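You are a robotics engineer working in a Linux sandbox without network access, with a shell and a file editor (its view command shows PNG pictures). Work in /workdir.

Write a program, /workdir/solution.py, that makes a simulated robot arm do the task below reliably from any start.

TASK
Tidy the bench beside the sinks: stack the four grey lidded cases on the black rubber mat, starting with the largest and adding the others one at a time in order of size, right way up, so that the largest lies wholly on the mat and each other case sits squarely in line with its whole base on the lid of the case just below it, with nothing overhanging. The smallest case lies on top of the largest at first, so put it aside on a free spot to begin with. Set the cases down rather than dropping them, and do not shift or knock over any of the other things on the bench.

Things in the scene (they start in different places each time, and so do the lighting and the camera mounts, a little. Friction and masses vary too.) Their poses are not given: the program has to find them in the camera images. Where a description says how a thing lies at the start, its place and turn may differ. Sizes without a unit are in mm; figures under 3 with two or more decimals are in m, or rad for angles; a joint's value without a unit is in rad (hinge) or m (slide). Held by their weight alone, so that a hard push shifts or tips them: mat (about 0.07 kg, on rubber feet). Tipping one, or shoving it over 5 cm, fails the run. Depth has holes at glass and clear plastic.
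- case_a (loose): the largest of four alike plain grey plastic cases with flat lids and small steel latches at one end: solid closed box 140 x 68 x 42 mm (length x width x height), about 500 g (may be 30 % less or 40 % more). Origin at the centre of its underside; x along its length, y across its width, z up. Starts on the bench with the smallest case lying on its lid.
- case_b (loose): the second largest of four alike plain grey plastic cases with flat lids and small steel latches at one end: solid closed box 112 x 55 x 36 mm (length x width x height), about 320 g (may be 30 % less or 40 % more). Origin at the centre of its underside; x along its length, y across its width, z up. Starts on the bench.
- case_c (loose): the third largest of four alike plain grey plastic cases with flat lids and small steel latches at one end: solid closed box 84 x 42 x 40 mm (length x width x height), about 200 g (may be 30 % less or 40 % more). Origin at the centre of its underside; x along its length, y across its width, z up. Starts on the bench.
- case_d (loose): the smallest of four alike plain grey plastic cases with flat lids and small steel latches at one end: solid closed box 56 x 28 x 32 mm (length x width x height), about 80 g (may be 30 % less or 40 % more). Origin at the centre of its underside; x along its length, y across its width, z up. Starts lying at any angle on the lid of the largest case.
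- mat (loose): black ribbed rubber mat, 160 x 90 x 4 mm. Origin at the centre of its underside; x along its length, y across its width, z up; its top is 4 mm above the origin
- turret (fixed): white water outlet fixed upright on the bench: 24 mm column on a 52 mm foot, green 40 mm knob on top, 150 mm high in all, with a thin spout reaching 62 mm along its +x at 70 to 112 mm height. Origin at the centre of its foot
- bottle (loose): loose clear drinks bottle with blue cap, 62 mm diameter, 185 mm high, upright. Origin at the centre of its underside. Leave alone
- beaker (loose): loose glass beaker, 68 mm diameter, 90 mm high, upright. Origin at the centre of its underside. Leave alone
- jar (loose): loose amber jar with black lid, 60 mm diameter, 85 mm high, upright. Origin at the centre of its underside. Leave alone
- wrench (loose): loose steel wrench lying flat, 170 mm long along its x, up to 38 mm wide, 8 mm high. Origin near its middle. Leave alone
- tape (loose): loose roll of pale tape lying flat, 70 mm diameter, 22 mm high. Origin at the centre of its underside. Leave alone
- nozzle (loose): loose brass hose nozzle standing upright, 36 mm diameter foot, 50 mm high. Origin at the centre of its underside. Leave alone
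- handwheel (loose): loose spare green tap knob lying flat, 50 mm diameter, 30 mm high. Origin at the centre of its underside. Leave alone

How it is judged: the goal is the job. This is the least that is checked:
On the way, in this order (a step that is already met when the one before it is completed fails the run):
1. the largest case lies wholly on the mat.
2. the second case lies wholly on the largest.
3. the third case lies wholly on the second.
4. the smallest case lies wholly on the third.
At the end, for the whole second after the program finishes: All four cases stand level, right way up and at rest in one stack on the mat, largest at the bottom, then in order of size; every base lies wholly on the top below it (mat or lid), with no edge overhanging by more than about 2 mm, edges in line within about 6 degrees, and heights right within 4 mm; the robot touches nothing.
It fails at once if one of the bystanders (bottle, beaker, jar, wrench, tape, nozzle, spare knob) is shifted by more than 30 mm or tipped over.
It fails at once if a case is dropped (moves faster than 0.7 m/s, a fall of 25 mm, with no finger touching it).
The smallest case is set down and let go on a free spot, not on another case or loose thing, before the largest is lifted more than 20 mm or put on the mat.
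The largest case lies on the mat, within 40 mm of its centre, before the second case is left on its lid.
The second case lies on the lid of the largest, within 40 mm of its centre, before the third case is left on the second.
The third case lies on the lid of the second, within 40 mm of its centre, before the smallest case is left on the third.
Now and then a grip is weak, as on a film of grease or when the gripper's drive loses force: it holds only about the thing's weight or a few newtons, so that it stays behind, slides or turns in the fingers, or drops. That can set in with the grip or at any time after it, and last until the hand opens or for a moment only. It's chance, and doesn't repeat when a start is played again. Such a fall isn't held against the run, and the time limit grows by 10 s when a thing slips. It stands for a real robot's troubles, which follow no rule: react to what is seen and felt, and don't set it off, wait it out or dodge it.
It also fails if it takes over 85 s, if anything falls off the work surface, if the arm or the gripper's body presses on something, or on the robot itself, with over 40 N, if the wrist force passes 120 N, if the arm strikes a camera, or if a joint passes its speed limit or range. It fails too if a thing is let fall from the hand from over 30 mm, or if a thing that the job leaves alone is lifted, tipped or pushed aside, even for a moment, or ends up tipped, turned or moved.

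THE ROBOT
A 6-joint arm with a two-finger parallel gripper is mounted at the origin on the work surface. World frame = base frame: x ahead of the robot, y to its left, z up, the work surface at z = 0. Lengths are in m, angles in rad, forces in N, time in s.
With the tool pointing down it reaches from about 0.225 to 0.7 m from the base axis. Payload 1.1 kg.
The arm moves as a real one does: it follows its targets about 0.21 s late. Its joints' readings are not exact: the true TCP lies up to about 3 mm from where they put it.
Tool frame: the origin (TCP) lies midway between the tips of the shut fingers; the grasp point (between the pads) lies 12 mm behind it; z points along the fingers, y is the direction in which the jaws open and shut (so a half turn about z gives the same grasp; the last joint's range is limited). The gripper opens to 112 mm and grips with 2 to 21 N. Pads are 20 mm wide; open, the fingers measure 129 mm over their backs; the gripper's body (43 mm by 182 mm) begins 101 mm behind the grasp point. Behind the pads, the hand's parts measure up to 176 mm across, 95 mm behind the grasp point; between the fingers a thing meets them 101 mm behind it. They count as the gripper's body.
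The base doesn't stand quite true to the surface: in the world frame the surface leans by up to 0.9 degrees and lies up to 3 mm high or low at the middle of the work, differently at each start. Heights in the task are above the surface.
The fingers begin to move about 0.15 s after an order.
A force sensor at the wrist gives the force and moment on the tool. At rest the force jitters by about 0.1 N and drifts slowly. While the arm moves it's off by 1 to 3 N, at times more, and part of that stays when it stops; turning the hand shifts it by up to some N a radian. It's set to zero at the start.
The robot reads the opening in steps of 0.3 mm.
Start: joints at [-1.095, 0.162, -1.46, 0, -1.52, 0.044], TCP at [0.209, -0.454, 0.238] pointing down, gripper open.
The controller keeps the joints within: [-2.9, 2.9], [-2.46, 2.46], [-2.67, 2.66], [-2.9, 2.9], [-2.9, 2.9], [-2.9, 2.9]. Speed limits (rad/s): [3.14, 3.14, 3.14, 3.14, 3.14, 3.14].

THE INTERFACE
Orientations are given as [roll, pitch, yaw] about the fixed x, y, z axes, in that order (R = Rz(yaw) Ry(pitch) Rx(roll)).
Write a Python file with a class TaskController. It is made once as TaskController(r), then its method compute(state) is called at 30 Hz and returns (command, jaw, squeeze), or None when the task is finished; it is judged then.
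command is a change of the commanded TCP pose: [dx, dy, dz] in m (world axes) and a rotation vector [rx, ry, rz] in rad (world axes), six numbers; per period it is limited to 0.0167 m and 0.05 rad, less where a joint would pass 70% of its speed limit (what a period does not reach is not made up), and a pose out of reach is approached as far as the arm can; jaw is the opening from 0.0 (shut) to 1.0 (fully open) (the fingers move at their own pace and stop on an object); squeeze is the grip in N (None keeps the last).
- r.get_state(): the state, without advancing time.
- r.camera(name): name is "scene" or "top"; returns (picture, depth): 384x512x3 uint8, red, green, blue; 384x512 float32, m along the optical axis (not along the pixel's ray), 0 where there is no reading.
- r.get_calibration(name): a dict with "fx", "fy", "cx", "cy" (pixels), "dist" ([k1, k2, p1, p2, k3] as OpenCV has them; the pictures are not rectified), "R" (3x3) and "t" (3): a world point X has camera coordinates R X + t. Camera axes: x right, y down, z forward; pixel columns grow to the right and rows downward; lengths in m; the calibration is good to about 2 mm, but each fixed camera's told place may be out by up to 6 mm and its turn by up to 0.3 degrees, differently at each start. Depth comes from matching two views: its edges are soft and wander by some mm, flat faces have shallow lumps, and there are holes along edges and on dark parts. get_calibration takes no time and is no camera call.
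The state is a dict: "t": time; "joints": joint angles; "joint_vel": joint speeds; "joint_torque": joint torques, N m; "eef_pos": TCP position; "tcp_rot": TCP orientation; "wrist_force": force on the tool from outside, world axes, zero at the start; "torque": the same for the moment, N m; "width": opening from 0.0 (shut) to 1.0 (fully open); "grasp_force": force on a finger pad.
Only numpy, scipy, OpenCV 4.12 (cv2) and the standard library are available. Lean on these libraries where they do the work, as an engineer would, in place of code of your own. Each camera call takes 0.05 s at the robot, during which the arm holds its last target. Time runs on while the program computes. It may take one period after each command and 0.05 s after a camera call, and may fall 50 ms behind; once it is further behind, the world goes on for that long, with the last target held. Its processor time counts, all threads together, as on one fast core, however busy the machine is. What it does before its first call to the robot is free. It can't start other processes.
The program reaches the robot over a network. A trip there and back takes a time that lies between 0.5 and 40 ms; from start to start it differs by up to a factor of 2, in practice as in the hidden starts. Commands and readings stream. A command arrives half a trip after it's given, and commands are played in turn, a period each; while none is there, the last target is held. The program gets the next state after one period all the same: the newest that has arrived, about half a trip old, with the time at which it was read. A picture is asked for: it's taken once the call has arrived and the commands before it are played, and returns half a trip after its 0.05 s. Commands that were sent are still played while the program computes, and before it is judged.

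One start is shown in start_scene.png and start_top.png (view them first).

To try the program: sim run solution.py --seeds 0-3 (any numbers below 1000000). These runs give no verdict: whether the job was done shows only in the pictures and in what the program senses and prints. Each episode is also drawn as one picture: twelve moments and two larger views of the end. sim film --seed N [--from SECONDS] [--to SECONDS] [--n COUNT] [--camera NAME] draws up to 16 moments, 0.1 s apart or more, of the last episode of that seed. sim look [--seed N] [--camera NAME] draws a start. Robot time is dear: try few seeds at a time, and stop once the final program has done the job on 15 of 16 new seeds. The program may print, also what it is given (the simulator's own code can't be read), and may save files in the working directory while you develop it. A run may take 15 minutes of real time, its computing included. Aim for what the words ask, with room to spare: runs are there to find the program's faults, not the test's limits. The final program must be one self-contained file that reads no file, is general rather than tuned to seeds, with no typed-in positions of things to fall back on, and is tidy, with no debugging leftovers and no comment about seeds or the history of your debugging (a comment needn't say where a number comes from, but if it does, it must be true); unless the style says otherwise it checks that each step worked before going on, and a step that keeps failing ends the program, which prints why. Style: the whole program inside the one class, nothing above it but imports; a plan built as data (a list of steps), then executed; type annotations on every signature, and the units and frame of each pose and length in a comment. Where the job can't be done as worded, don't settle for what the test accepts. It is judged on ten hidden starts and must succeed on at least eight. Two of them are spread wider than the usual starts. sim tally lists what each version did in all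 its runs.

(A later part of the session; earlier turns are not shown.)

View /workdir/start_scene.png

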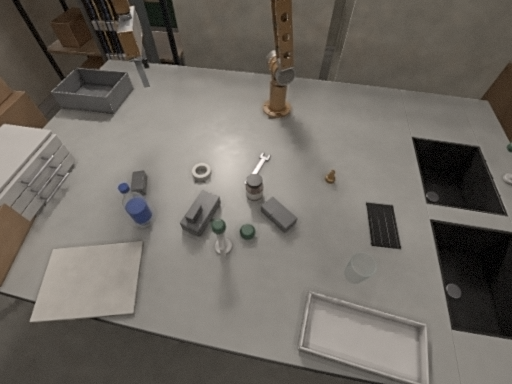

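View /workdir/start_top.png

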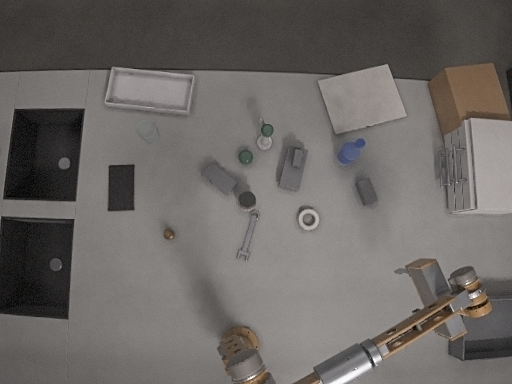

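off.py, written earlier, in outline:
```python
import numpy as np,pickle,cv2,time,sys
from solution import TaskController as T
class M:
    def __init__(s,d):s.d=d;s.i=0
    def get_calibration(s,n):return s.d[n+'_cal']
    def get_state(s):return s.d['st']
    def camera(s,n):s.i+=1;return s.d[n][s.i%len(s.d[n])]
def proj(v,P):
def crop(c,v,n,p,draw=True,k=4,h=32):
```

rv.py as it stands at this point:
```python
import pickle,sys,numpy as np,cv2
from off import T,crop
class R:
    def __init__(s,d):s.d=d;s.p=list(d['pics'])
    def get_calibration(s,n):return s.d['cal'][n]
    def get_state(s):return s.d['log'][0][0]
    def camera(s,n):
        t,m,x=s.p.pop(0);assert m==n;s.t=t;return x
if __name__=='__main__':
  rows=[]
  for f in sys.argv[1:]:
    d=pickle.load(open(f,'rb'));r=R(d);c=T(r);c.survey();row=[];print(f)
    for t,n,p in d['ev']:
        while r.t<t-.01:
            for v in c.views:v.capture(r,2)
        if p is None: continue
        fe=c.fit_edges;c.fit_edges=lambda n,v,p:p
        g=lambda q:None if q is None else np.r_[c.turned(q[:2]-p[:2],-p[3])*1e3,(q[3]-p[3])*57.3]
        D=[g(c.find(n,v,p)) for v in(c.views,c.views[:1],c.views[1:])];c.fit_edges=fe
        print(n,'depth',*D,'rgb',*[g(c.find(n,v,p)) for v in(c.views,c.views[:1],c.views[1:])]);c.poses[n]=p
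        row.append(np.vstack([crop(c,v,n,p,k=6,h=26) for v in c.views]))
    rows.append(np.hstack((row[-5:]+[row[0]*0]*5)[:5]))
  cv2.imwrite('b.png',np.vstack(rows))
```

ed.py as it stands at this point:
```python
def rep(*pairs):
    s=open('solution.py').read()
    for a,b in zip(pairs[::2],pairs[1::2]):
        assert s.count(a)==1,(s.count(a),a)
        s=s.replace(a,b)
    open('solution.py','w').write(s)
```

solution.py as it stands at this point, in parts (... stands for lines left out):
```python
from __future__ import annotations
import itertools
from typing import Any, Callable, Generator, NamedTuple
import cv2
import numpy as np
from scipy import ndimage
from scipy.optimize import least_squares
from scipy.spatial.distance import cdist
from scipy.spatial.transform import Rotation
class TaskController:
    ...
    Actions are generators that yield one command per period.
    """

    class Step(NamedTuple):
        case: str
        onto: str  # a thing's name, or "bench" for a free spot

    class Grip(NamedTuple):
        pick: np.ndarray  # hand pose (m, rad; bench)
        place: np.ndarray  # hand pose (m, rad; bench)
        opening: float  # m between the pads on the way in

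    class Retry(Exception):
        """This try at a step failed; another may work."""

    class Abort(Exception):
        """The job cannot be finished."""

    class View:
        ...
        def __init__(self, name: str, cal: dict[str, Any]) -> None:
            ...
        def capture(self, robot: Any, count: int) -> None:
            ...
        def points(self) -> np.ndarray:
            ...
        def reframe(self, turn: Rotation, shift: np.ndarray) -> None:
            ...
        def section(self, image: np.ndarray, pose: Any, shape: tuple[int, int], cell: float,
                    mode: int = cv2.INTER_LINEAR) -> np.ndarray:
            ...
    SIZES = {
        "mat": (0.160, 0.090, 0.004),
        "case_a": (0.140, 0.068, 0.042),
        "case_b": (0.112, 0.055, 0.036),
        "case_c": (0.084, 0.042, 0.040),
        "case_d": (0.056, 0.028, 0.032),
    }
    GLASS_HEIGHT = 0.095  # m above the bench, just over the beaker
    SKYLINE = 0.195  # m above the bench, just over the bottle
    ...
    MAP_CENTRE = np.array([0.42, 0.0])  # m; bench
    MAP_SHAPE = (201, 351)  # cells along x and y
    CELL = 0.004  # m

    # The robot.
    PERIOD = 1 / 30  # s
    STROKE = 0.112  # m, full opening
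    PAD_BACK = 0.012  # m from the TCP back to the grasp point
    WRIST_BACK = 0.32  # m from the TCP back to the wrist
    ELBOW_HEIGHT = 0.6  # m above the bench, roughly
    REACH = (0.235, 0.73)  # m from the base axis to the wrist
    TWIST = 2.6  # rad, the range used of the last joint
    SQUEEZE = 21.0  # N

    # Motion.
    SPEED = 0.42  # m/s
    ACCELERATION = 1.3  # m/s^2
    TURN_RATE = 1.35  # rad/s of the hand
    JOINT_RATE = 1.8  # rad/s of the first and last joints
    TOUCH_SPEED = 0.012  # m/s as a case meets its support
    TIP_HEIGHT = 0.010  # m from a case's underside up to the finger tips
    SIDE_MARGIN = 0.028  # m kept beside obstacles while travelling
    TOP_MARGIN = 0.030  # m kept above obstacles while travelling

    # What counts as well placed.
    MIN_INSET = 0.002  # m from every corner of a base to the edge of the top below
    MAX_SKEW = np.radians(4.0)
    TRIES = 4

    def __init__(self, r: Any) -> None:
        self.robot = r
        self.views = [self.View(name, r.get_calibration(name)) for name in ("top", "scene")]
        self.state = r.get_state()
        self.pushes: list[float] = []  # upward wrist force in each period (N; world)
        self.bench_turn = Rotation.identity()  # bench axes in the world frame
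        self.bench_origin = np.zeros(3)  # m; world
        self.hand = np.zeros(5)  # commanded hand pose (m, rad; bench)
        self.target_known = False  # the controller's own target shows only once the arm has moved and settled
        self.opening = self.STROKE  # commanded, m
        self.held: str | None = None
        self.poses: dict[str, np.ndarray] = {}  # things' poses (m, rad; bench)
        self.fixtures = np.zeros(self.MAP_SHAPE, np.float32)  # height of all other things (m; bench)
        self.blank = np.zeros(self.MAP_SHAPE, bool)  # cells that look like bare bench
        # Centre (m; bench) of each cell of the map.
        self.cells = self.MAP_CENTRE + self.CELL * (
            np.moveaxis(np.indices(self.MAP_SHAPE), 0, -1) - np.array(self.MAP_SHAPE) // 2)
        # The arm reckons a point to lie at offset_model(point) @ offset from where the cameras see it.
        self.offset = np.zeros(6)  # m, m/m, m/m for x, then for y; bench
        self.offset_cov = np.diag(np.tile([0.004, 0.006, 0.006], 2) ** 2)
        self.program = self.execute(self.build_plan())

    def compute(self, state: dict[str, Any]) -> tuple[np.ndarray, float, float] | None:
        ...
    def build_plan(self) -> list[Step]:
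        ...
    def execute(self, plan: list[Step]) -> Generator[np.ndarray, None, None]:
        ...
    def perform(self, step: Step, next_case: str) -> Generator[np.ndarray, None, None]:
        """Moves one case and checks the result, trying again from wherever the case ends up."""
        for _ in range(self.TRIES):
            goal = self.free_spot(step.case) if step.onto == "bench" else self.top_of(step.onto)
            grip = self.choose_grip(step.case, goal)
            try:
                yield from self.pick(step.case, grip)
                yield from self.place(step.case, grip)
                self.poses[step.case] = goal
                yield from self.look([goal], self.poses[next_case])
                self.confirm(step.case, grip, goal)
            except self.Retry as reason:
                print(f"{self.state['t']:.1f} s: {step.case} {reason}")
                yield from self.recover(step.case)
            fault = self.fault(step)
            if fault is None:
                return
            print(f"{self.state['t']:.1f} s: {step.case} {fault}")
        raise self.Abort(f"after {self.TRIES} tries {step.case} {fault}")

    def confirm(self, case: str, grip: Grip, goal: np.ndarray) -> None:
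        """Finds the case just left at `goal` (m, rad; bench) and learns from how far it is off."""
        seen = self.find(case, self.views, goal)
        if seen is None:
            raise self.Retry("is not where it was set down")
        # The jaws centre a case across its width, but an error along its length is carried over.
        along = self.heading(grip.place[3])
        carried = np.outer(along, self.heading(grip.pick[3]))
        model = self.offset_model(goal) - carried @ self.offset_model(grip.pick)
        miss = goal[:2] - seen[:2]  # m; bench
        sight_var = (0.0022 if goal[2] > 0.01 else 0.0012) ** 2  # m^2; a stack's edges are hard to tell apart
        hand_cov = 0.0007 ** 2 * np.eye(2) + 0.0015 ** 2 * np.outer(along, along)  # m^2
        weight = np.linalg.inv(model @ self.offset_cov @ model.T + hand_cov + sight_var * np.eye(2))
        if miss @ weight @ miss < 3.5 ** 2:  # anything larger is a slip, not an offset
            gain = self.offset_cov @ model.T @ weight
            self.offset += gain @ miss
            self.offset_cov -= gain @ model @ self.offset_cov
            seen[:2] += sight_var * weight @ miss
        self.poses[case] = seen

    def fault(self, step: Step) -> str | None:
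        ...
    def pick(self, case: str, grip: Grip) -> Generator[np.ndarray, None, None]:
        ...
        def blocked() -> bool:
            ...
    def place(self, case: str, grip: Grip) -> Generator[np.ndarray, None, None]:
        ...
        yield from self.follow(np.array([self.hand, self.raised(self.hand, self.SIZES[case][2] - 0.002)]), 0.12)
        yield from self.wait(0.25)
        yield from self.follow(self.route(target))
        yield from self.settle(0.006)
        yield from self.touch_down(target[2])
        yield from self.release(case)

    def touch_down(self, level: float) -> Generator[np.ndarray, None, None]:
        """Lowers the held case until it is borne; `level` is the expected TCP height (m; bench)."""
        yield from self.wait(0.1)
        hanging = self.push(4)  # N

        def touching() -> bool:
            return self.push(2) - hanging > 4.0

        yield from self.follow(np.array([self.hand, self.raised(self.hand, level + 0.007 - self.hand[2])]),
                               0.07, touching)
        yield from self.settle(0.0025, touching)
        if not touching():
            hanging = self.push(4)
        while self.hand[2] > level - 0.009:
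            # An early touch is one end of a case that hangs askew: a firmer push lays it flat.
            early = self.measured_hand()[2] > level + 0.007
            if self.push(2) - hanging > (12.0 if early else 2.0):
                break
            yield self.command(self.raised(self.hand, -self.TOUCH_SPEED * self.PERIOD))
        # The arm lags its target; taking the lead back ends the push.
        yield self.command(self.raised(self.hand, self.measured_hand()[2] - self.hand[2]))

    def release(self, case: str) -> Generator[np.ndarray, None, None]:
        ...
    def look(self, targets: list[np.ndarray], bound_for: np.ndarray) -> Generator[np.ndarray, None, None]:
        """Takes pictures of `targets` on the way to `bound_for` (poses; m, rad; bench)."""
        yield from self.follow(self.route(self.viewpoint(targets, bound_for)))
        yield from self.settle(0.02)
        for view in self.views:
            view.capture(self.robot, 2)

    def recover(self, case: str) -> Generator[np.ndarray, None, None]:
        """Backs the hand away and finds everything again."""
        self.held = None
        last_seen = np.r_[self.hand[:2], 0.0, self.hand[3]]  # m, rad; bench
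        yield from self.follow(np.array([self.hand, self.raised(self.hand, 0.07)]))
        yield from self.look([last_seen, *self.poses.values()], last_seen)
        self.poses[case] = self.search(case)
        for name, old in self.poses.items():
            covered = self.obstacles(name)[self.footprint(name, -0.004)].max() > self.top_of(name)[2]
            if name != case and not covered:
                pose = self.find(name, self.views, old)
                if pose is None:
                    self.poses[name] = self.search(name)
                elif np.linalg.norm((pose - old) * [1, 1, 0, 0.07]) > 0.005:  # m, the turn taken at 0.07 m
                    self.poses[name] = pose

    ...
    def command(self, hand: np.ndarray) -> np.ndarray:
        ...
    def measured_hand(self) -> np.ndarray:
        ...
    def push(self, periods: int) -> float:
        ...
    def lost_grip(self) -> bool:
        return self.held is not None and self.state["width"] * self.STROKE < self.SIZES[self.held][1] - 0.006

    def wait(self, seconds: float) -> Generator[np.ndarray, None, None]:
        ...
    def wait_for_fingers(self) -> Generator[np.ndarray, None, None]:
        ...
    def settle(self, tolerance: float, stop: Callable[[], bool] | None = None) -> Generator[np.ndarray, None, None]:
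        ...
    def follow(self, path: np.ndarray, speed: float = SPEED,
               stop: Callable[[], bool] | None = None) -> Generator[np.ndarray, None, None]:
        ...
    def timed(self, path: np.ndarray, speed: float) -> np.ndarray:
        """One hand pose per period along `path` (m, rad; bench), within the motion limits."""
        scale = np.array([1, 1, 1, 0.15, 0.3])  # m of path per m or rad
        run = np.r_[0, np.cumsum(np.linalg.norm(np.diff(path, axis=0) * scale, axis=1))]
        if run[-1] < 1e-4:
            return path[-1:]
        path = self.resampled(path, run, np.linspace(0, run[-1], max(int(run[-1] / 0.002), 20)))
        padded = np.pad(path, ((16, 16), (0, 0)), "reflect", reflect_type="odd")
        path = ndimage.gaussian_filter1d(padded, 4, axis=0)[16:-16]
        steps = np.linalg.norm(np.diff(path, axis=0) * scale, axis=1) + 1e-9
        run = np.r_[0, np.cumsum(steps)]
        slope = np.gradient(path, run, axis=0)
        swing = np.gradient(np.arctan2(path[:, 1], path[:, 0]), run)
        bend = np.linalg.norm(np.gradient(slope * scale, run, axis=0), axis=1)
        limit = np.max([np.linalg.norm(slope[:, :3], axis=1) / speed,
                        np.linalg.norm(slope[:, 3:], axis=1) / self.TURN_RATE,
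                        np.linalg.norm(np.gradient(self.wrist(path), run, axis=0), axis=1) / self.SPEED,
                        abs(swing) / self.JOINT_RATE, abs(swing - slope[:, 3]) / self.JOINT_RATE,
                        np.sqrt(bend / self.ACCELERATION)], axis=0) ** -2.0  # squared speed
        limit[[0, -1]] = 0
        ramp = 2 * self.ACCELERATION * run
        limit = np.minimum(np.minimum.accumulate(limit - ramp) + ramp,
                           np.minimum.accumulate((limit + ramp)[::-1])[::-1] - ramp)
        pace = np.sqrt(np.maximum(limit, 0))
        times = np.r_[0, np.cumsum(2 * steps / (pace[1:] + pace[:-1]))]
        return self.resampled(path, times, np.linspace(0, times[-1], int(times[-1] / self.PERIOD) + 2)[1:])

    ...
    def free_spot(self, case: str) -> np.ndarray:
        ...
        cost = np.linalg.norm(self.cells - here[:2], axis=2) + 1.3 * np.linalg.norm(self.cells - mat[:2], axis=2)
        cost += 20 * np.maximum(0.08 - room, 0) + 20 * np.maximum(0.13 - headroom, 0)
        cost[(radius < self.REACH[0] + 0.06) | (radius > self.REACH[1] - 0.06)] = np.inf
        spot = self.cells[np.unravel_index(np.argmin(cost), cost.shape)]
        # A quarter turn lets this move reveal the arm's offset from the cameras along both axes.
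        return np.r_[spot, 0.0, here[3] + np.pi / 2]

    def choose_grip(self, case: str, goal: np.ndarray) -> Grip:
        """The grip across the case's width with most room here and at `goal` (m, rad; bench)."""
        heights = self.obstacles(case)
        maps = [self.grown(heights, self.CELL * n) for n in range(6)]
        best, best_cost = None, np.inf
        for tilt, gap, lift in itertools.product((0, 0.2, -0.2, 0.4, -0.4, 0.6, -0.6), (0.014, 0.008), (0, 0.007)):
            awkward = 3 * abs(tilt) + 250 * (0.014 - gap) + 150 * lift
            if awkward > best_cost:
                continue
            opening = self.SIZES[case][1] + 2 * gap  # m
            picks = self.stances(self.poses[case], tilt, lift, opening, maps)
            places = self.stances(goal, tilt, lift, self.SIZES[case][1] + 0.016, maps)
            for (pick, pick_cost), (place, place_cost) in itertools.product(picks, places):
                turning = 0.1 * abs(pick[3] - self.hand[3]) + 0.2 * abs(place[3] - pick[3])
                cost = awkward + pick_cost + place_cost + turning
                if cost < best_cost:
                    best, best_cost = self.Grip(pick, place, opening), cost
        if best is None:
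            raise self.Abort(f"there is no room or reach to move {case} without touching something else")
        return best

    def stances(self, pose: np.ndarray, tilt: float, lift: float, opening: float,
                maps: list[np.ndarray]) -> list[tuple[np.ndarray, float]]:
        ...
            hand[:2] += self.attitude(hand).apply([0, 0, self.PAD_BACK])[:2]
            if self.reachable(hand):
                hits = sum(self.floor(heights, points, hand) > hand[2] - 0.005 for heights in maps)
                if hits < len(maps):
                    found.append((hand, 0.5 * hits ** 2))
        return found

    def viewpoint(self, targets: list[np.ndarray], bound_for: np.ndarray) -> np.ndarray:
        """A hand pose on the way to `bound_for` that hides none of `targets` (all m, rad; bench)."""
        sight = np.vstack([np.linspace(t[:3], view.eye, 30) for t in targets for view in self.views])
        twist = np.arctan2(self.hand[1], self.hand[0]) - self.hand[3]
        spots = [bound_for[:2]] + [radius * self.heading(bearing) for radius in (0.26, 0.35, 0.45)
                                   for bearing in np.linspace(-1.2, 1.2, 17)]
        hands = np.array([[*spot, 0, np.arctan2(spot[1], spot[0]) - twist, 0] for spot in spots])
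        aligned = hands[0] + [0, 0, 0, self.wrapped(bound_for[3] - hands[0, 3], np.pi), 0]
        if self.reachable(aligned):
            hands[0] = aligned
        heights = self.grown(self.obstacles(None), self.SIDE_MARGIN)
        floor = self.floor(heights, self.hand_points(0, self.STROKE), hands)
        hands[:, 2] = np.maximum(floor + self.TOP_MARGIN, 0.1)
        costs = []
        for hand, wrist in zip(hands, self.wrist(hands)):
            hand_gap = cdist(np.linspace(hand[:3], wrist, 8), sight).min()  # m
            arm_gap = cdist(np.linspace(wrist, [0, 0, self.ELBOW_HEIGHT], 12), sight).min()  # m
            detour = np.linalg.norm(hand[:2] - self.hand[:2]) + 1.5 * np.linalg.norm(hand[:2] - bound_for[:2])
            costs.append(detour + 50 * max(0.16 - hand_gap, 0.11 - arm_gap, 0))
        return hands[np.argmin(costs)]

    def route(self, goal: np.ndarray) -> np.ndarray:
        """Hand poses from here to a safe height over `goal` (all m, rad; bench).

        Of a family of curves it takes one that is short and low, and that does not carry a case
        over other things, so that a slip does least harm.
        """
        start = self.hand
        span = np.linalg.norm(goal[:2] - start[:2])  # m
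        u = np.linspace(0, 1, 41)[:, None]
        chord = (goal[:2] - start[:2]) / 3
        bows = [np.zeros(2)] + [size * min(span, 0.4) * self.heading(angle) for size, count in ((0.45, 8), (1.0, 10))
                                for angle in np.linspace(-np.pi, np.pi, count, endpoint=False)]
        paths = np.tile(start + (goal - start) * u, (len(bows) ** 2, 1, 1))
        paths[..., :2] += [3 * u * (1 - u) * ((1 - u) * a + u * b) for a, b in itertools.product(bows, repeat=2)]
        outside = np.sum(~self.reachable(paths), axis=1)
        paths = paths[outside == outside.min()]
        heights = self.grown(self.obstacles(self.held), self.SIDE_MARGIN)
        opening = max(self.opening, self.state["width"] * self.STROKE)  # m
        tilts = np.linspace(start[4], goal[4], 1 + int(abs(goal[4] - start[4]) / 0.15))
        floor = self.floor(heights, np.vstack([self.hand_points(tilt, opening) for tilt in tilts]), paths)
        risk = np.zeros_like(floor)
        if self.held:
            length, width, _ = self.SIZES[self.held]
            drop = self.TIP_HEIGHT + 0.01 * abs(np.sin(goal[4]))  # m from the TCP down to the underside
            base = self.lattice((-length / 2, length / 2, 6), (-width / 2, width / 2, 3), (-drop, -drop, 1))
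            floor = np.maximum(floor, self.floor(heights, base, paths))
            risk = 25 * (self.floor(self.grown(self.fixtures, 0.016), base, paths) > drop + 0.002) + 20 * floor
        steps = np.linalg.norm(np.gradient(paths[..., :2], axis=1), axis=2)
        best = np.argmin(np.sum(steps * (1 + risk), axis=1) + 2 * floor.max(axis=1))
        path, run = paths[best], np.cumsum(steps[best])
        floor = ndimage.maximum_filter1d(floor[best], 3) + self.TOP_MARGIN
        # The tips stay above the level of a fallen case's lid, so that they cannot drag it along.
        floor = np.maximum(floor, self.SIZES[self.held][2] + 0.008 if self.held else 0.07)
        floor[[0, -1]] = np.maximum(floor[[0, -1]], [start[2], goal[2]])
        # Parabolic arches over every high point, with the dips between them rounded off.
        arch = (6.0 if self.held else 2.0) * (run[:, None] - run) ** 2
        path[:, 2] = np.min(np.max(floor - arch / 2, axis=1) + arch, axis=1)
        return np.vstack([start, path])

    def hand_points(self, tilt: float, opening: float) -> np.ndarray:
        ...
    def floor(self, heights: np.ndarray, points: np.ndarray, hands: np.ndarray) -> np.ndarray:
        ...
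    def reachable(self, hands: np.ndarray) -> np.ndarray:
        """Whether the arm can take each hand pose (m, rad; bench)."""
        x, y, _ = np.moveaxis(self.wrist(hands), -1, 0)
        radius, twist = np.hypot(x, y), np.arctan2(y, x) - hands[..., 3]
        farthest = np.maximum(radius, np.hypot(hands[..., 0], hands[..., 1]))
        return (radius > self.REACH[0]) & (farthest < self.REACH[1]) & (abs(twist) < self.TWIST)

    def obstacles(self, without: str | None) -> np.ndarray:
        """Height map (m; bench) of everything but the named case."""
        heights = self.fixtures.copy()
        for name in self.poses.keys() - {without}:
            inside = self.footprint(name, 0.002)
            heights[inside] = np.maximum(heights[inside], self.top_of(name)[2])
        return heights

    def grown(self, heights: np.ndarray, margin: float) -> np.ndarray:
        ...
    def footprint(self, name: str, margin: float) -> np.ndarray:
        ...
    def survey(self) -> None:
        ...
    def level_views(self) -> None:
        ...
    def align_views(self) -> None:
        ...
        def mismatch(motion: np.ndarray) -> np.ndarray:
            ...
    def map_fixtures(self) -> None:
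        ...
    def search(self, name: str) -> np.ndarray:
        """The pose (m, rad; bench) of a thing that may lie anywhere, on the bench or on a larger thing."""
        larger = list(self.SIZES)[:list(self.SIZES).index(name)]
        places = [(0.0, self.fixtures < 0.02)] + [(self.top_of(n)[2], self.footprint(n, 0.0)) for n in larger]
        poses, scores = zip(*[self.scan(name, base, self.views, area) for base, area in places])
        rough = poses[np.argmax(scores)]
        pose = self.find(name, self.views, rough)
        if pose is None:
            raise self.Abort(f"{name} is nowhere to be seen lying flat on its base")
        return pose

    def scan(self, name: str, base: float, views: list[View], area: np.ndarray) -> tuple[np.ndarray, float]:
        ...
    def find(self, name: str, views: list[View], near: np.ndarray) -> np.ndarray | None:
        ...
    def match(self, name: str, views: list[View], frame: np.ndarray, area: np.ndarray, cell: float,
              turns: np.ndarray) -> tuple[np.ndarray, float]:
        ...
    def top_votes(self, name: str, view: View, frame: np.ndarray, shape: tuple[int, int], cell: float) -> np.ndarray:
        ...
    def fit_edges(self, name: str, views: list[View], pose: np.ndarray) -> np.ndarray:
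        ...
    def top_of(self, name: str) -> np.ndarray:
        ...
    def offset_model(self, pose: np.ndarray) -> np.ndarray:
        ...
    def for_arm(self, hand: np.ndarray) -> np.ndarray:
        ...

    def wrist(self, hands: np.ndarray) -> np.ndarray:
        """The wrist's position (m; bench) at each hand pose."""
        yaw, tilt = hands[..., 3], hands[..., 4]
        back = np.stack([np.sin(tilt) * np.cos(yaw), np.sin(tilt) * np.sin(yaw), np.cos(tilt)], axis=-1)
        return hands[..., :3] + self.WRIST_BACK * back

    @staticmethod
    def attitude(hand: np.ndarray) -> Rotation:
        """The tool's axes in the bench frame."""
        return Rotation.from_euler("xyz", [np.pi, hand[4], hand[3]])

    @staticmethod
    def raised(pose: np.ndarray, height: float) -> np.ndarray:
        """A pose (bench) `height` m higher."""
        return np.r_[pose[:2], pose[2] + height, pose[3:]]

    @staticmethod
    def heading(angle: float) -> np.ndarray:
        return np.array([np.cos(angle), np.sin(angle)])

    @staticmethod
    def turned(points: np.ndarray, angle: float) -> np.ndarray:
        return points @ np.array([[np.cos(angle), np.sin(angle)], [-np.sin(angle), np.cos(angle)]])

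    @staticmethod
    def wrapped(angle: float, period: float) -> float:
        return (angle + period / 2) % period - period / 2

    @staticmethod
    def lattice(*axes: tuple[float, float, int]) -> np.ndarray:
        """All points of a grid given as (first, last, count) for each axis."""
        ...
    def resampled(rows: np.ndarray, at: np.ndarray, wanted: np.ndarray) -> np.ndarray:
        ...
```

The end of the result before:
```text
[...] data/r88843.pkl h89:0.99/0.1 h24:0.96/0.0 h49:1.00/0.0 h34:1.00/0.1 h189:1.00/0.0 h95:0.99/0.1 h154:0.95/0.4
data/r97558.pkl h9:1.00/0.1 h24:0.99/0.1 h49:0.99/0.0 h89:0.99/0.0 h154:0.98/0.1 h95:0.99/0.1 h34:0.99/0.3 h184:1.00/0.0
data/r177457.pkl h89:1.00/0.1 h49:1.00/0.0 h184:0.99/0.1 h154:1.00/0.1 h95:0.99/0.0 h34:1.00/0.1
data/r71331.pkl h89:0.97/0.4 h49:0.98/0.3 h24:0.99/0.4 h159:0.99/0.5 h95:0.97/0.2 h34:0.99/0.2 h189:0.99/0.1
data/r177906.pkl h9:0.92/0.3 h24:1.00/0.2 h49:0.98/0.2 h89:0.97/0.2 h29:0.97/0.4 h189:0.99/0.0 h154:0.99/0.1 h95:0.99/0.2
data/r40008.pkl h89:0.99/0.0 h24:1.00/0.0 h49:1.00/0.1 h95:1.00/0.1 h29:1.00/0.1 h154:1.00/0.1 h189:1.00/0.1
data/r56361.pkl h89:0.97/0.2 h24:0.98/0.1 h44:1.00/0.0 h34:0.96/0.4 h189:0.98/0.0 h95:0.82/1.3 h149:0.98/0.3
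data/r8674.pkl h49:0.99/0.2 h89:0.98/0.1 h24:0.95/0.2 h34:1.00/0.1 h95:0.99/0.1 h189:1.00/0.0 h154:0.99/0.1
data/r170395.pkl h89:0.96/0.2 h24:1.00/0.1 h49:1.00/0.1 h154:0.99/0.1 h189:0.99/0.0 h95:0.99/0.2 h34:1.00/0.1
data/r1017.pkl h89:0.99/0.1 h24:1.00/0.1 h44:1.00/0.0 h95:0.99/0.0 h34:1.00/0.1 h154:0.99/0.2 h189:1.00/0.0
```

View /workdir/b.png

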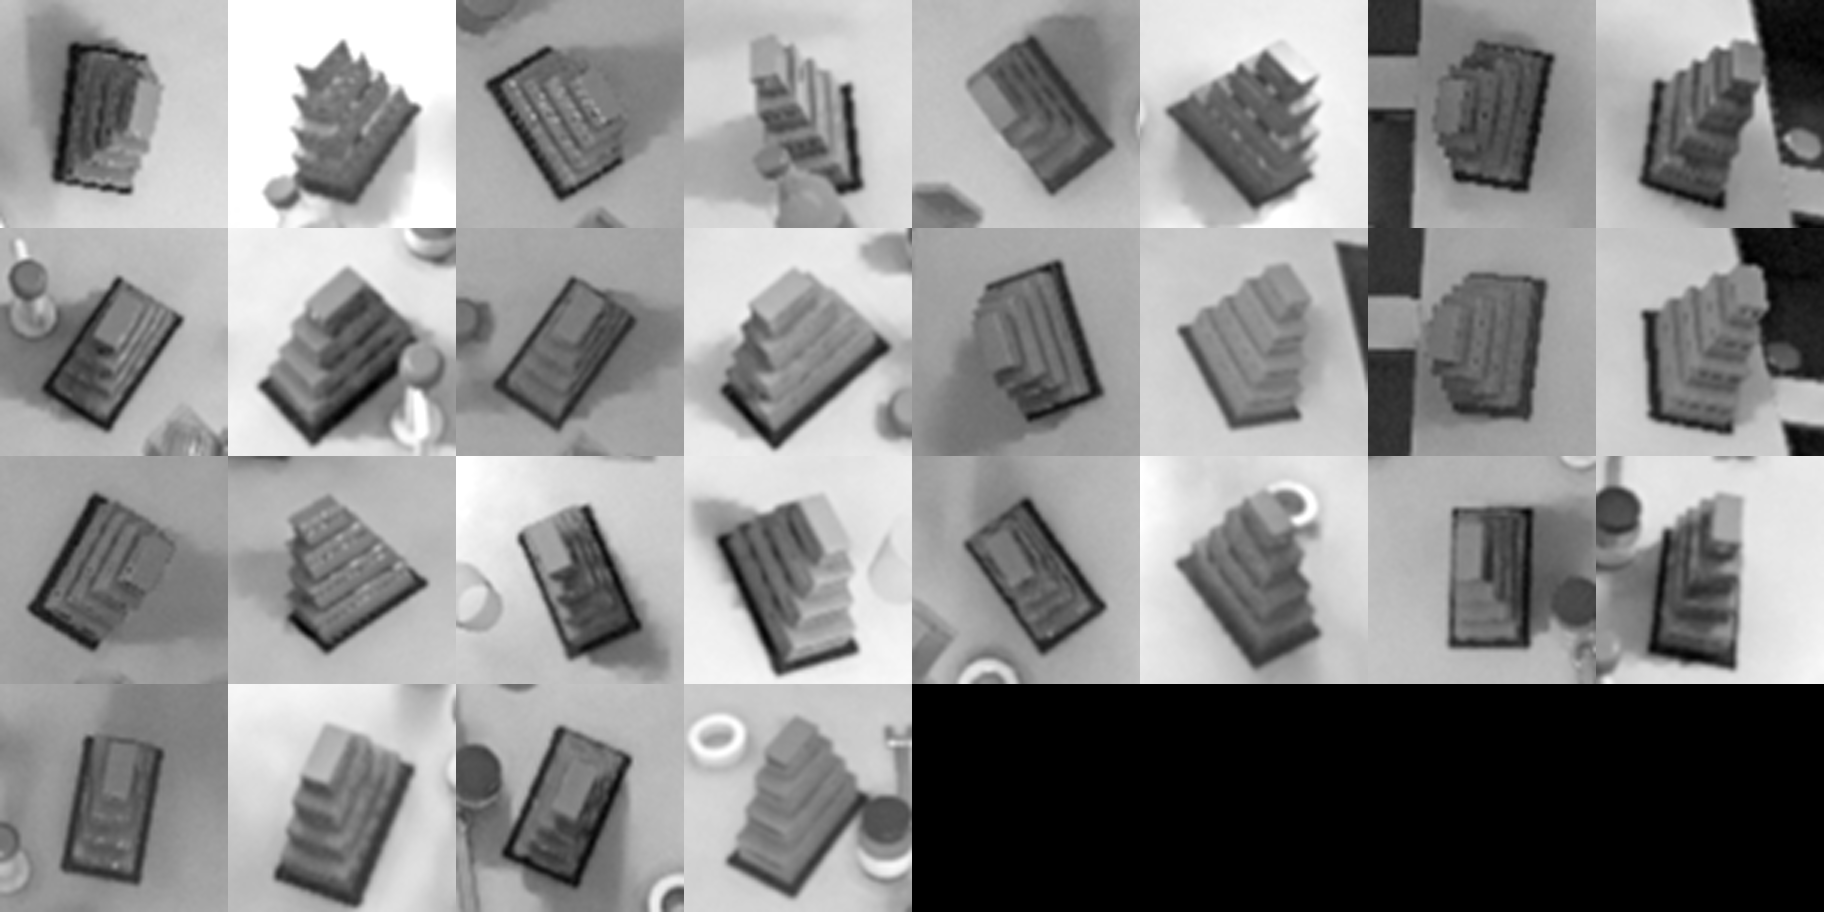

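```bash
cd /workdir; cat > t.py <<'E'
import pickle,sys,numpy as np,cv2
from off import T,proj
from rv import R
ims=[]
for f,case,on in(('r88843','case_a','mat'),('r97558','case_b',None),('r1017','case_b',None)):
    d=pickle.load(open(f'data/{f}.pkl','rb'));r=R(d);c=T(r);c.survey()
    q=np.array([l[0]['joints'] for l in d['log']]);print(f,q.min(0),q.max(0))
    pose=c.top_of(on) if on else c.poses[case];H=c.obstacles(case);maps=[c.grown(H,.004*n) for n in range(8)]
    for lift in(0,.012):
     for sh in(-.012,0,.012):
      row=[]
      for tilt in np.arange(-1,1.01,.2):
        h=np.r_[pose[:2]+sh*c.heading(pose[3]),pose[2]+.01+lift+.01*abs(np.sin(tilt)),pose[3],tilt];h[:2]+=c.attitude(h).apply([0,0,.012])[:2]
        row.append(4*int(sum(c.floor(m,c.hand_points(tilt,c.SIZES[case][1]+.016),h)<=h[2]-.005 for m in maps))-4)
      print(lift,sh,row)
    print(pose*[1e3,1e3,1,57.3])
    im=cv2.applyColorMap(np.clip(np.sqrt(c.obstacles(None)/.2)*255,0,255).astype('u1'),cv2.COLORMAP_TURBO);ims.append(cv2.resize(im,None,fx=2,fy=2,interpolation=0)[::-1,::-1])
d=pickle.load(open('data/r56361.pkl','rb'));P=d['pics']
ims.append(cv2.resize(np.vstack([np.hstack([P[i][2][0][110:170,100:205] for i in(0,-3)]),np.hstack([P[i][2][0][235:295,310:415] for i in(3,-1)])])[...,::-1],(702,402)))
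cv2.imwrite('a.png',np.vstack([np.hstack(ims[:2]),np.hstack(ims[2:])]))
from scipy.optimize import least_squares
from scipy.spatial.transform import Rotation as Ro
log=sum([pickle.load(open(f'data/{f}.pkl','rb'))['log'][::5] for f in('r88843','r97558','r1017')],[])
q=np.array([l[0]['joints'] for l in log]);p=np.array([l[0]['eef_pos'] for l in log]);RR=Ro.from_euler('xyz',[l[0]['tcp_rot'] for l in log]);Z=RR.as_matrix()[:,:,2]
def f(x):
    a=q[:,1];b=a-q[:,2];c,s=np.cos(q[:,0]),np.sin(q[:,0])
    r=x[1]*np.sin(a)+x[2]*np.sin(b)+x[4]; z=x[0]+x[1]*np.cos(a)+x[2]*np.cos(b)
    return (np.c_[r*c-x[5]*s,r*s+x[5]*c,z]+x[3]*Z-p).ravel()
r=least_squares(f,[.2,.4,.4,.32,0,0]);print(r.x*1e3,r.fun.std())
e=(Ro.from_euler('ZY',np.c_[q[:,0],q[:,1]-q[:,2]]).inv()*RR).as_euler('ZYZ')
print(np.c_[e,q[:,3:]][100:180:10]*57.3)
E
python3 t.py
```

View /workdir/a.png

```text
r88843 [-1.1 -0.3 -2.2 -0.9 -1.5 -2.6] [ 1.1  0.8 -1.1  0.  -0.5  1.9]
0 -0.012 [28, 28, 28, 20, 4, -4, -4, -4, -4, 12, 20]
0 0 [28, 28, 28, 12, 0, -4, -4, -4, 4, 20, 20]
0 0.012 [24, 20, 16, 4, -4, -4, -4, 0, 16, 24, 24]
0.012 -0.012 [28, 28, 28, 20, 4, -4, -4, -4, -4, 12, 20]
0.012 0 [28, 28, 28, 12, 0, -4, -4, -4, 4, 20, 20]
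0.012 0.012 [28, 24, 16, 4, -4, -4, -4, 0, 16, 24, 24]
[646.5 -32.    0.  146.9]
r97558 [-1.1 -0.4 -2.4 -0.7 -1.5 -1.4] [ 0.8  0.8 -0.9  0.3 -0.3  1.9]
0 -0.012 [-4, 12, 12, 4, -4, -4, -4, -4, 0, 8, 8]
0 0 [-4, 8, 4, -4, -4, -4, -4, 0, 12, 12, 4]
0 0.012 [-4, 4, 0, -4, -4, -4, 0, 12, 16, 12, -4]
0.012 -0.012 [-4, 12, 12, 4, -4, -4, -4, -4, 8, 8, 12]
0.012 0 [-4, 8, 4, -4, -4, -4, -4, 0, 12, 16, 4]
0.012 0.012 [4, 4, 0, -4, -4, -4, 0, 12, 16, 12, -4]
[591.6 160.5   0.   22.1]
r1017 [-1.1 -0.2 -2.3 -0.8 -1.7 -1. ] [ 0.7  0.8 -0.8  0.2 -0.4  1.6]
0 -0.012 [-4, -4, -4, -4, -4, -4, -4, -4, -4, 8, 20]
0 0 [-4, -4, -4, -4, -4, -4, -4, -4, 4, 20, 12]
0 0.012 [-4, -4, -4, -4, -4, -4, -4, 0, 12, 20, 0]
0.012 -0.012 [-4, -4, -4, -4, -4, -4, -4, -4, -4, 8, 20]
0.012 0 [-4, -4, -4, -4, -4, -4, -4, -4, 4, 20, 20]
0.012 0.012 [-4, -4, -4, -4, -4, -4, -4, 0, 12, 24, 24]
[657.  187.7   0.  149.6]
[195.2 383.5 417.8 317.7  20.5 -20.7] 0.004400810348535331
[[ -36.7   56.    76.9  -36.7  -56.  -103.1]
 [ -41.6   34.6   71.9  -41.6  -34.6 -108.1]
 [ -49.7   29.4   80.8  -49.7  -29.4  -99.2]
 [ -15.    60.6   58.7  -15.   -60.6 -121.3]
 [   0.5   75.3   55.4    0.5  -75.3 -124.7]
 [  -0.2   76.1 -176.7   -0.2  -76.1    3.4]
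 [  -0.3   66.4 -151.7   -0.3  -66.4   28.3]
 [  -0.3   67.4 -153.5   -0.3  -67.4   26.5]]
```

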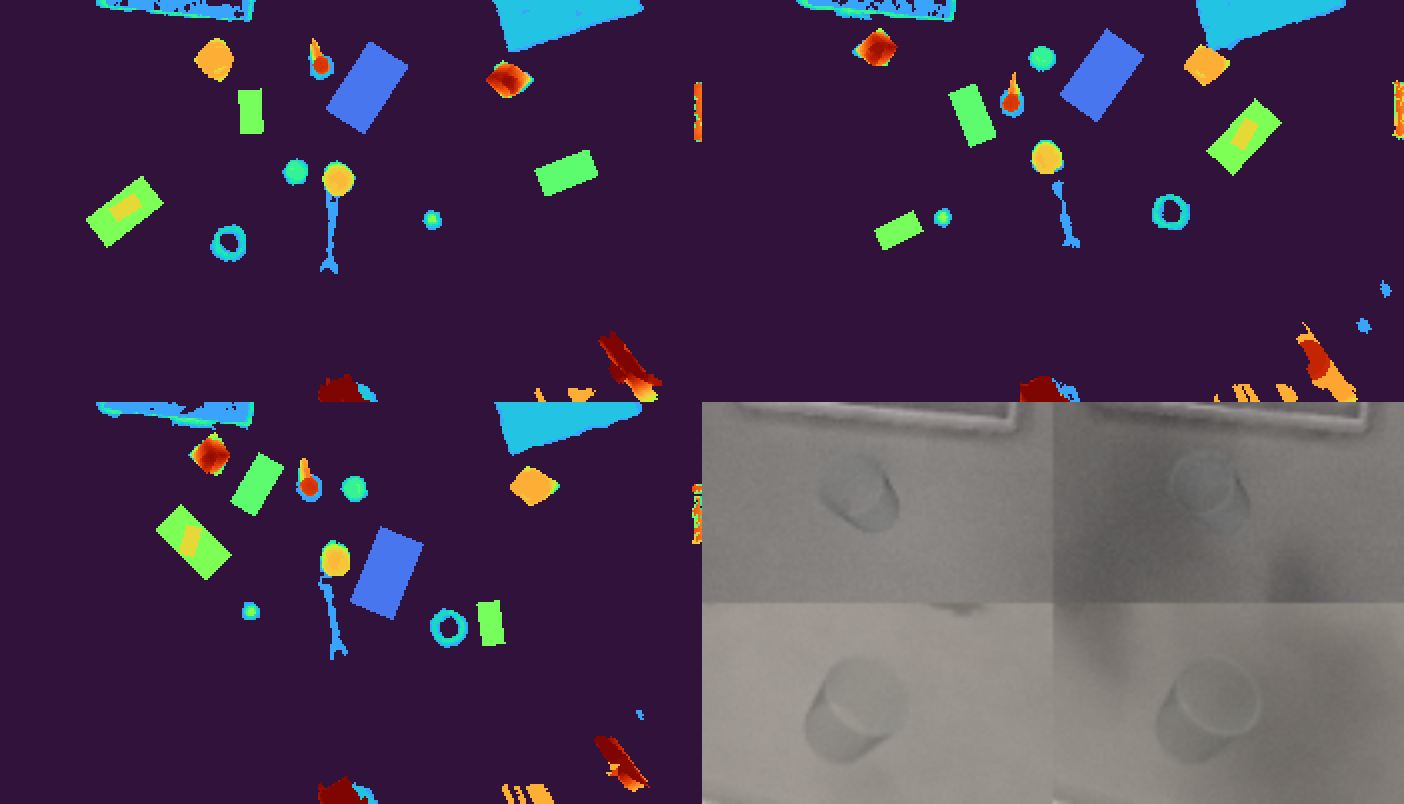

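```bash
cd /workdir; python3 - <<'E'
import numpy as np,pickle
from scipy.optimize import least_squares
from scipy.spatial.transform import Rotation as Ro
log=sum([pickle.load(open(f'data/{f}.pkl','rb'))['log'][::5] for f in('r88843','r97558','r1017')],[])
q=np.array([l[0]['joints'] for l in log]);p=np.array([l[0]['eef_pos'] for l in log]);RR=Ro.from_euler('xyz',[l[0]['tcp_rot'] for l in log])
def f(x):
    E=lambda s,*a:Ro.from_euler(s,np.column_stack(a))
    return (E('Z',q[:,0]).apply([x[0],x[1],x[2]])+E('ZY',q[:,0],q[:,1]).apply([0,0,x[3]])+E('ZY',q[:,0],q[:,1]-q[:,2]).apply([x[4],0,x[5]])+E('ZYZ',q[:,0],q[:,1]-q[:,2],q[:,3]).apply([x[6],x[7],0])+RR.apply([0,0,x[8]])-p).ravel()
r=least_squares(f,[0,0,.2,.4,0,.4,0,0,.32]);print((r.x*1e3).round(1),r.fun.std())
E
python3 - <<'E'
from ed import rep
s=open('solution.py').read()
def block(s,a,b,new):
    i=s.index(a);j=s.index(b,i);return s[:i]+new+s[j:]
s=block(s,'    class Grip(','    class Retry','''    class Stance(NamedTuple):
        hand: np.ndarray  # hand pose around a case (m, rad; bench)
        opening: float  # m between the pads on the way in or out
        cost: float  # grows as room gets tight

    class Grip(NamedTuple):
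        case: str
        pick: TaskController.Stance
        place: TaskController.Stance
        underside: np.ndarray  # points of the case's base relative to the TCP (m; bench axes at zero yaw)
        cost: float

''')
s=block(s,'    def choose_grip','    def viewpoint','''    def choose_move(self, step: Step) -> tuple[np.ndarray, Grip]:
        """Where to take the case next (m, rad; bench) and how to hold it.

        If no one grip suits both ends of the move, the case goes to a free spot first.
        """
        here, spot = self.poses[step.case], self.free_spot(step.case)
        goal = spot if step.onto == "bench" else self.top_of(step.onto)
        direct = self.choose_grip(step.case, here, goal)
        cost = direct.cost if direct else np.inf
        if cost > self.REGRIP_COST:
            legs = self.choose_grip(step.case, here, spot), self.choose_grip(step.case, spot, goal)
            if all(legs) and max(leg.cost for leg in legs) + self.REGRIP_COST < cost:
                return spot, legs[0]
        if direct is None:
            raise self.Abort(f"there is no room or reach to move {step.case} without touching something else")
        return goal, direct

    def choose_grip(self, case: str, here: np.ndarray, goal: np.ndarray) -> Grip | None:
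        """A grip across the case's width with room at the poses `here` and `goal` (m, rad; bench).

        Upright, central and low is best; the hand leans, shifts or rises only to clear something.
        """
        length, width, _ = self.SIZES[case]
        heights = self.obstacles(case)
        maps = [self.grown(heights, self.CELL * n) for n in range(6)]
        best = None
        tilts = sorted(np.arange(-8, 9) / 10, key=abs)
        for shift, lift, tilt in itertools.product((0, 0.012, -0.012), (0, 0.007), tilts):
            awkward = 3 * abs(tilt) + 200 * abs(shift) + 150 * lift
            if shift * tilt < 0 or (best and awkward > best.cost):
                continue
            # The TCP (m) in the case's own frame; a leaning pad dips one corner.
            tcp = np.array([shift - self.PAD_BACK * np.sin(tilt), 0, self.TIP_HEIGHT + lift + 0.01 * abs(np.sin(tilt))])
            picks = self.stances(here, tcp, tilt, (width + 0.028, width + 0.016), maps)
            places = self.stances(goal, tcp, tilt, (width + 0.016, width + 0.009), maps) if picks else []
            for pick, place in itertools.product(picks, places):
                turning = 0.1 * abs(pick.hand[3] - self.hand[3]) + 0.2 * abs(place.hand[3] - pick.hand[3])
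                cost = awkward + pick.cost + place.cost + turning
                if best is None or cost < best.cost:
                    base = self.lattice((-length / 2, length / 2, 6), (-width / 2, width / 2, 3), (0, 0, 1))
                    best = self.Grip(case, pick, place, base - tcp, cost)
        return best

    def stances(self, pose: np.ndarray, tcp: np.ndarray, tilt: float, openings: tuple[float, ...],
                maps: list[np.ndarray]) -> list[Stance]:
        """The free ways to have the TCP at `tcp` (m; case) of a case at `pose` (m, rad; bench).

        `openings` (m) come in order of preference, and `maps` hold the obstacles grown ever wider.
        """
        bearing = np.arctan2(pose[1], pose[0])
        yaws = bearing + self.wrapped(pose[3] - bearing, np.pi) + np.pi * np.arange(-1, 2)
        hands = np.array([[*pose[:2] + self.turned(tcp[:2], yaw), pose[2] + tcp[2], yaw, tilt] for yaw in yaws])
        hands = hands[self.reachable(hands)]
        found = []
        for rank, opening in enumerate(openings):
            points = self.hand_points(tilt, opening)
            hits = sum(self.floor(heights, points, hands) > hands[:, 2] - 0.005 for heights in maps)
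            found += [self.Stance(hand, opening, 1.5 * rank + 0.5 * count ** 2 + 0.1 * count ** 3)
                      for hand, count in zip(hands, hits) if count < len(maps)]
        return found

''')
s=block(s,'    def pick(','    def touch_down','''    def pick(self, grip: Grip) -> Generator[np.ndarray, None, None]:
        """Grips the case and lifts it clear."""
        _, width, height = self.SIZES[grip.case]
        target = self.for_arm(grip.pick.hand)
        self.opening = grip.pick.opening
        yield from self.follow(self.route(target))
        if not self.target_known:
            yield from self.wait(0.9)
            self.hand, self.target_known = self.measured_hand(), True
        yield from self.settle(0.004)
        free = self.push(4)  # N

        def blocked() -> bool:
            return self.push(1) - free > 7.0

        yield from self.follow(np.array([self.hand, target]), 0.11, blocked)
        yield from self.settle(0.005, blocked)
        if blocked():
            yield from self.halt()
            raise self.Retry("could not be reached: the fingers met something")
        self.opening = 0.0
        yield from self.wait_for_fingers()
        gap = self.state["width"] * self.STROKE  # m
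        if not -0.0012 < gap - width < 0.003:
            yield from self.release(grip.pick.opening)
            raise self.Retry(f"lies askew or on its side in the jaws ({gap * 1e3:.1f} mm apart)")
        self.held = grip
        # Lifting the tips past the lid's level shows whether the case comes along.
        yield from self.follow(np.array([self.hand, self.raised(self.hand, height - 0.002)]), 0.1)
        yield from self.wait(0.25)
        if self.state["grasp_force"] < 0.7 * self.SQUEEZE:
            yield from self.touch_down(target[2])
            yield from self.release(grip.pick.opening)
            raise self.Retry("was held too weakly to be carried")

    def place(self, grip: Grip) -> Generator[np.ndarray, None, None]:
        """Carries the case to its place, sets it down and lets go."""
        target = self.for_arm(grip.place.hand)
        yield from self.follow(self.route(target))
        yield from self.settle(0.006)
        yield from self.touch_down(target[2])
        yield from self.release(grip.place.opening)

''')
s=block(s,'        # The arm lags its target;','    def look','''        yield from self.halt()

    def halt(self) -> Generator[np.ndarray, None, None]:
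        """Ends a downward push by taking back the target's lead over the lagging arm."""
        stop = self.raised(self.hand, self.measured_hand()[2] - self.hand[2])
        for hand in np.linspace(self.hand, stop, 2 + int(abs(stop[2] - self.hand[2]) / 0.01))[1:]:
            yield self.command(hand)

    def release(self, opening: float) -> Generator[np.ndarray, None, None]:
        """Opens the jaws to `opening` (m)."""
        self.held, self.opening = None, opening
        yield from self.wait_for_fingers()

''')
s=block(s,'            length, width, _ = self.SIZES[self.held]','        steps = np.linalg.norm(np.gradient(paths','''            base = self.held.underside
            floor = np.maximum(floor, self.floor(heights, base, paths))
            beneath = self.floor(self.grown(self.fixtures, 0.016), base * [1, 1, 0], paths)
            risk = 25 * (beneath > 0) + 20 * floor
''')
s=block(s,'        x, y, _ = np.moveaxis(self.wrist(hands)','    def obstacles','''        joints = self.joints(hands)
        radius = np.hypot(hands[..., 0], hands[..., 1])  # m
        within = np.all((joints > self.JOINT_RANGE[0]) & (joints < self.JOINT_RANGE[1]), axis=-1)
        return within & (radius > self.REACH[0]) & (radius < self.REACH[1])

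''')
open('solution.py','w').write(s)
rep('''            goal = self.free_spot(step.case) if step.onto == "bench" else self.top_of(step.onto)
            grip = self.choose_grip(step.case, goal)
''','''            goal, grip = self.choose_move(step)
''','self.pick(step.case, grip)','self.pick(grip)','self.place(step.case, grip)','self.place(grip)',
'grip.place[3])','grip.place.hand[3])','grip.pick[3])','grip.pick.hand[3])','offset_model(grip.pick)','offset_model(grip.pick.hand)',
'self.SIZES[self.held][1]','self.SIZES[self.held.case][1]','self.SIZES[self.held][2]','self.SIZES[self.held.case][2]',
'self.held: str | None','self.held: TaskController.Grip | None',
'''            seen[:2] += sight_var * weight @ miss
''','''            seen[:2] += sight_var * weight @ miss
            if abs(seen[3] - goal[3]) < np.radians(7):  # the flat pads fix the turn better than the cameras
                seen[3] += 0.6 * (goal[3] - seen[3])
''',
'''    REACH = (0.235, 0.73)  # m from the base axis to the wrist
    TWIST = 2.6  # rad, the range used of the last joint
''','''    SHOULDER = (0.02, -0.021, 0.195)  # m outwards, leftwards and upwards from the base
    LINKS = (0.384, 0.418)  # m, upper arm and forearm
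    REACH = (0.235, 0.76)  # m from the base axis to the TCP
    # The range used of each joint (rad), short of its stops and of a straight elbow or wrist.
    JOINT_RANGE = np.array([(-1.5, 1.5), (-2, 2), (-2.5, -0.6), (-1.4, 1.4), (-2.5, -0.22), (-2.65, 2.65)]).T
''','# rad/s of the first and last joints','# rad/s of any joint',
'''    TRIES = 4
''','''
    TRIES = 4  # moves allowed for one step
    REGRIP_COST = 7.0  # what a stop on the way must save in a grip's cost
''','MIN_INSET = 0.002 ','MIN_INSET = 0.0025 ',
'''        swing = np.gradient(np.arctan2(path[:, 1], path[:, 0]), run)
''','','''                        np.linalg.norm(np.gradient(self.wrist(path), run, axis=0), axis=1) / self.SPEED,
                        abs(swing) / self.JOINT_RATE, abs(swing - slope[:, 3]) / self.JOINT_RATE,
''','''                        abs(np.gradient(self.joints(path), run, axis=0)).max(axis=1) / self.JOINT_RATE,
''',
'''    @staticmethod
    def attitude''','''    def joints(self, hands: np.ndarray) -> np.ndarray:
        """The joint angles (rad, approximate) at each hand pose (m, rad; bench)."""
        x, y, z = np.moveaxis(self.wrist(hands), -1, 0)
        upper, fore = self.LINKS
        swing = np.arctan2(y, x) - np.arctan2(self.SHOULDER[1], np.hypot(x, y))
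        out, up = np.hypot(x, y) - self.SHOULDER[0], z - self.SHOULDER[2]  # m from shoulder to wrist
        bend = np.arccos(np.clip((out ** 2 + up ** 2 - upper ** 2 - fore ** 2) / (2 * upper * fore), -1, 1))
        lean = np.arctan2(out, up) - np.arctan2(fore * np.sin(bend), upper + fore * np.cos(bend))
        twist = swing - hands[..., 3]
        angles = np.stack([-lean - bend, -twist, hands[..., 4] + np.pi], axis=-1)
        in_forearm = Rotation.from_euler("YZY", angles.reshape(-1, 3)).as_euler("ZYZ").reshape(angles.shape)
        roll, pitch, spin = np.moveaxis(in_forearm, -1, 0)
        return np.stack([swing, lean, -bend, roll, -pitch, twist + self.wrapped(spin - twist, 2 * np.pi)], axis=-1)

    @staticmethod
    def attitude''',
'''        places = [(0.0, self.fixtures < 0.02)] + [''','''        bench = (self.fixtures < 0.02) & ~np.any([self.footprint(n, 0.0) for n in larger], axis=0)
        places = [(0.0, bench)] + [''',
'def wrapped(angle: float, period: float) -> float:','def wrapped(angle: float | np.ndarray, period: float) -> float | np.ndarray:')
s=open('wrap.txt').read()
s=block(s,'    def choose_grip','    def recover','''    def choose_move(s,step):
        goal,g=Base.choose_move(s,step);H=s.obstacles(step.case);maps=[s.grown(H,s.CELL*n) for n in range(6)]
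        s.cl=[4*int(sum(s.floor(m,s.hand_points(h[4],o),h)<=h[2]-.005 for m in maps))-4 for h,o,_ in(g.pick,g.place)]
        s.note=' tilt %.1f sh %.0f clr %s'%(g.pick.hand[4],-g.underside[:,0].mean()*1e3+12*np.sin(g.pick.hand[4])+.01,s.cl);return goal,g
''').replace('s.opening,s.held)','s.opening,s.held and s.held.case)').replace('SIZES[s.held]','SIZES[s.held.case]');open('wrap.txt','w').write(s)
E
cat solution.py wrap.txt > dev.py
cat > syn.py <<'E'
import pickle,sys,glob,time,numpy as np,cv2,collections
from scipy import ndimage
from dev import TaskController as T
from rv import R
rng=np.random.default_rng(0);C=collections.Counter();worst=[];cpu=[];Ts=[]
for f in sorted(glob.glob('data/r*.pkl'))[:16]:
    d=pickle.load(open(f,'rb'));c=T(R(d));c.survey();h0=c.measured_hand()
    worst.append(abs(c.joints(np.array([l[2] for l in d['log'][9:]]))-np.array([l[0]['joints'] for l in d['log'][9:]])).max(0))
    for k in range(12):
        c.poses={};c.hand=h0.copy();c.held=None
        for n in list(c.SIZES)[:4]:
            occ=c.cells[c.obstacles(None)>0]
            while 1:
                p=np.r_[rng.uniform(.32,.7),rng.uniform(-.5,.5),0,rng.uniform(-1.3,1.3)*(.6 if n=='mat' else 1)]
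                if np.hypot(*p[:2])<.7 and not (abs(c.turned(occ-p[:2],-p[3]))<np.array(c.SIZES[n][:2])/2+([.004,.004] if n=='mat' else [.008,.02])).all(1).any():break
            c.poses[n]=p
        c.poses['case_d']=c.top_of('case_a')+[0,0,0,rng.uniform(0,3)];m=20;TT=0
        try:
            for st in c.build_plan():
              for _ in range(3):
                t=time.process_time();goal,g=c.choose_move(st);cpu.append(time.process_time()-t);m=min(m,*s) if (s:=c.cl) else m
                for tg,held in((g.pick,None),(g.place,g)):
                    c.held=held;c.opening=tg.opening;c.state['width']=.3;p=c.timed(c.route(tg.hand),.42);TT+=len(p)/30
                    if not c.reachable(p).all():q=c.joints(p);C['unreach path']+=1;print('  out',(q.min(0)*100).round(),(q.max(0)*100).round(),int(np.hypot(p[:,0],p[:,1]).min()*1e3))
                    c.hand=tg.hand
                c.poses[st.case]=goal
                if c.fault(st) is None:break
                C['staged '+st.onto]+=1
            C[m]+=1;Ts.append(TT)
        except c.Abort as e: C['abort '+st.case]+=1;print(st,c.poses[st.case]*[1e3,1e3,1,57],c.poses['mat']*[1e3,1e3,1,57],c.choose_grip(st.case,c.poses[st.case],c.free_spot(st.case)) is not None)
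print(C,np.max(worst,0)*57.3,max(cpu),np.mean(Ts),max(Ts))
E
OMP_NUM_THREADS=1 python3 syn.py | grep -v data/
```

```text
[  0.   14.5 197.3 383.5   0.  438.4  -0.  -36.5 315.2] 1.0988876172377917e-16
Traceback (most recent call last):
  File "/workdir/syn.py", line 23, in <module>
    c.held=held;c.opening=tg.opening;c.state['width']=.3;p=c.timed(c.route(tg.hand),.42);TT+=len(p)/30
                                                                   ~~~~~~~^^^^^^^^^
  File "/workdir/dev.py", line 541, in route
    heights = self.grown(self.obstacles(self.held), self.SIDE_MARGIN)
                         ~~~~~~~~~~~~~~^^^^^^^^^^^
  File "/workdir/dev.py", line 595, in obstacles
    for name in self.poses.keys() - {without}:
                                    ^^^^^^^^^
TypeError: unhashable type: 'numpy.ndarray'
```

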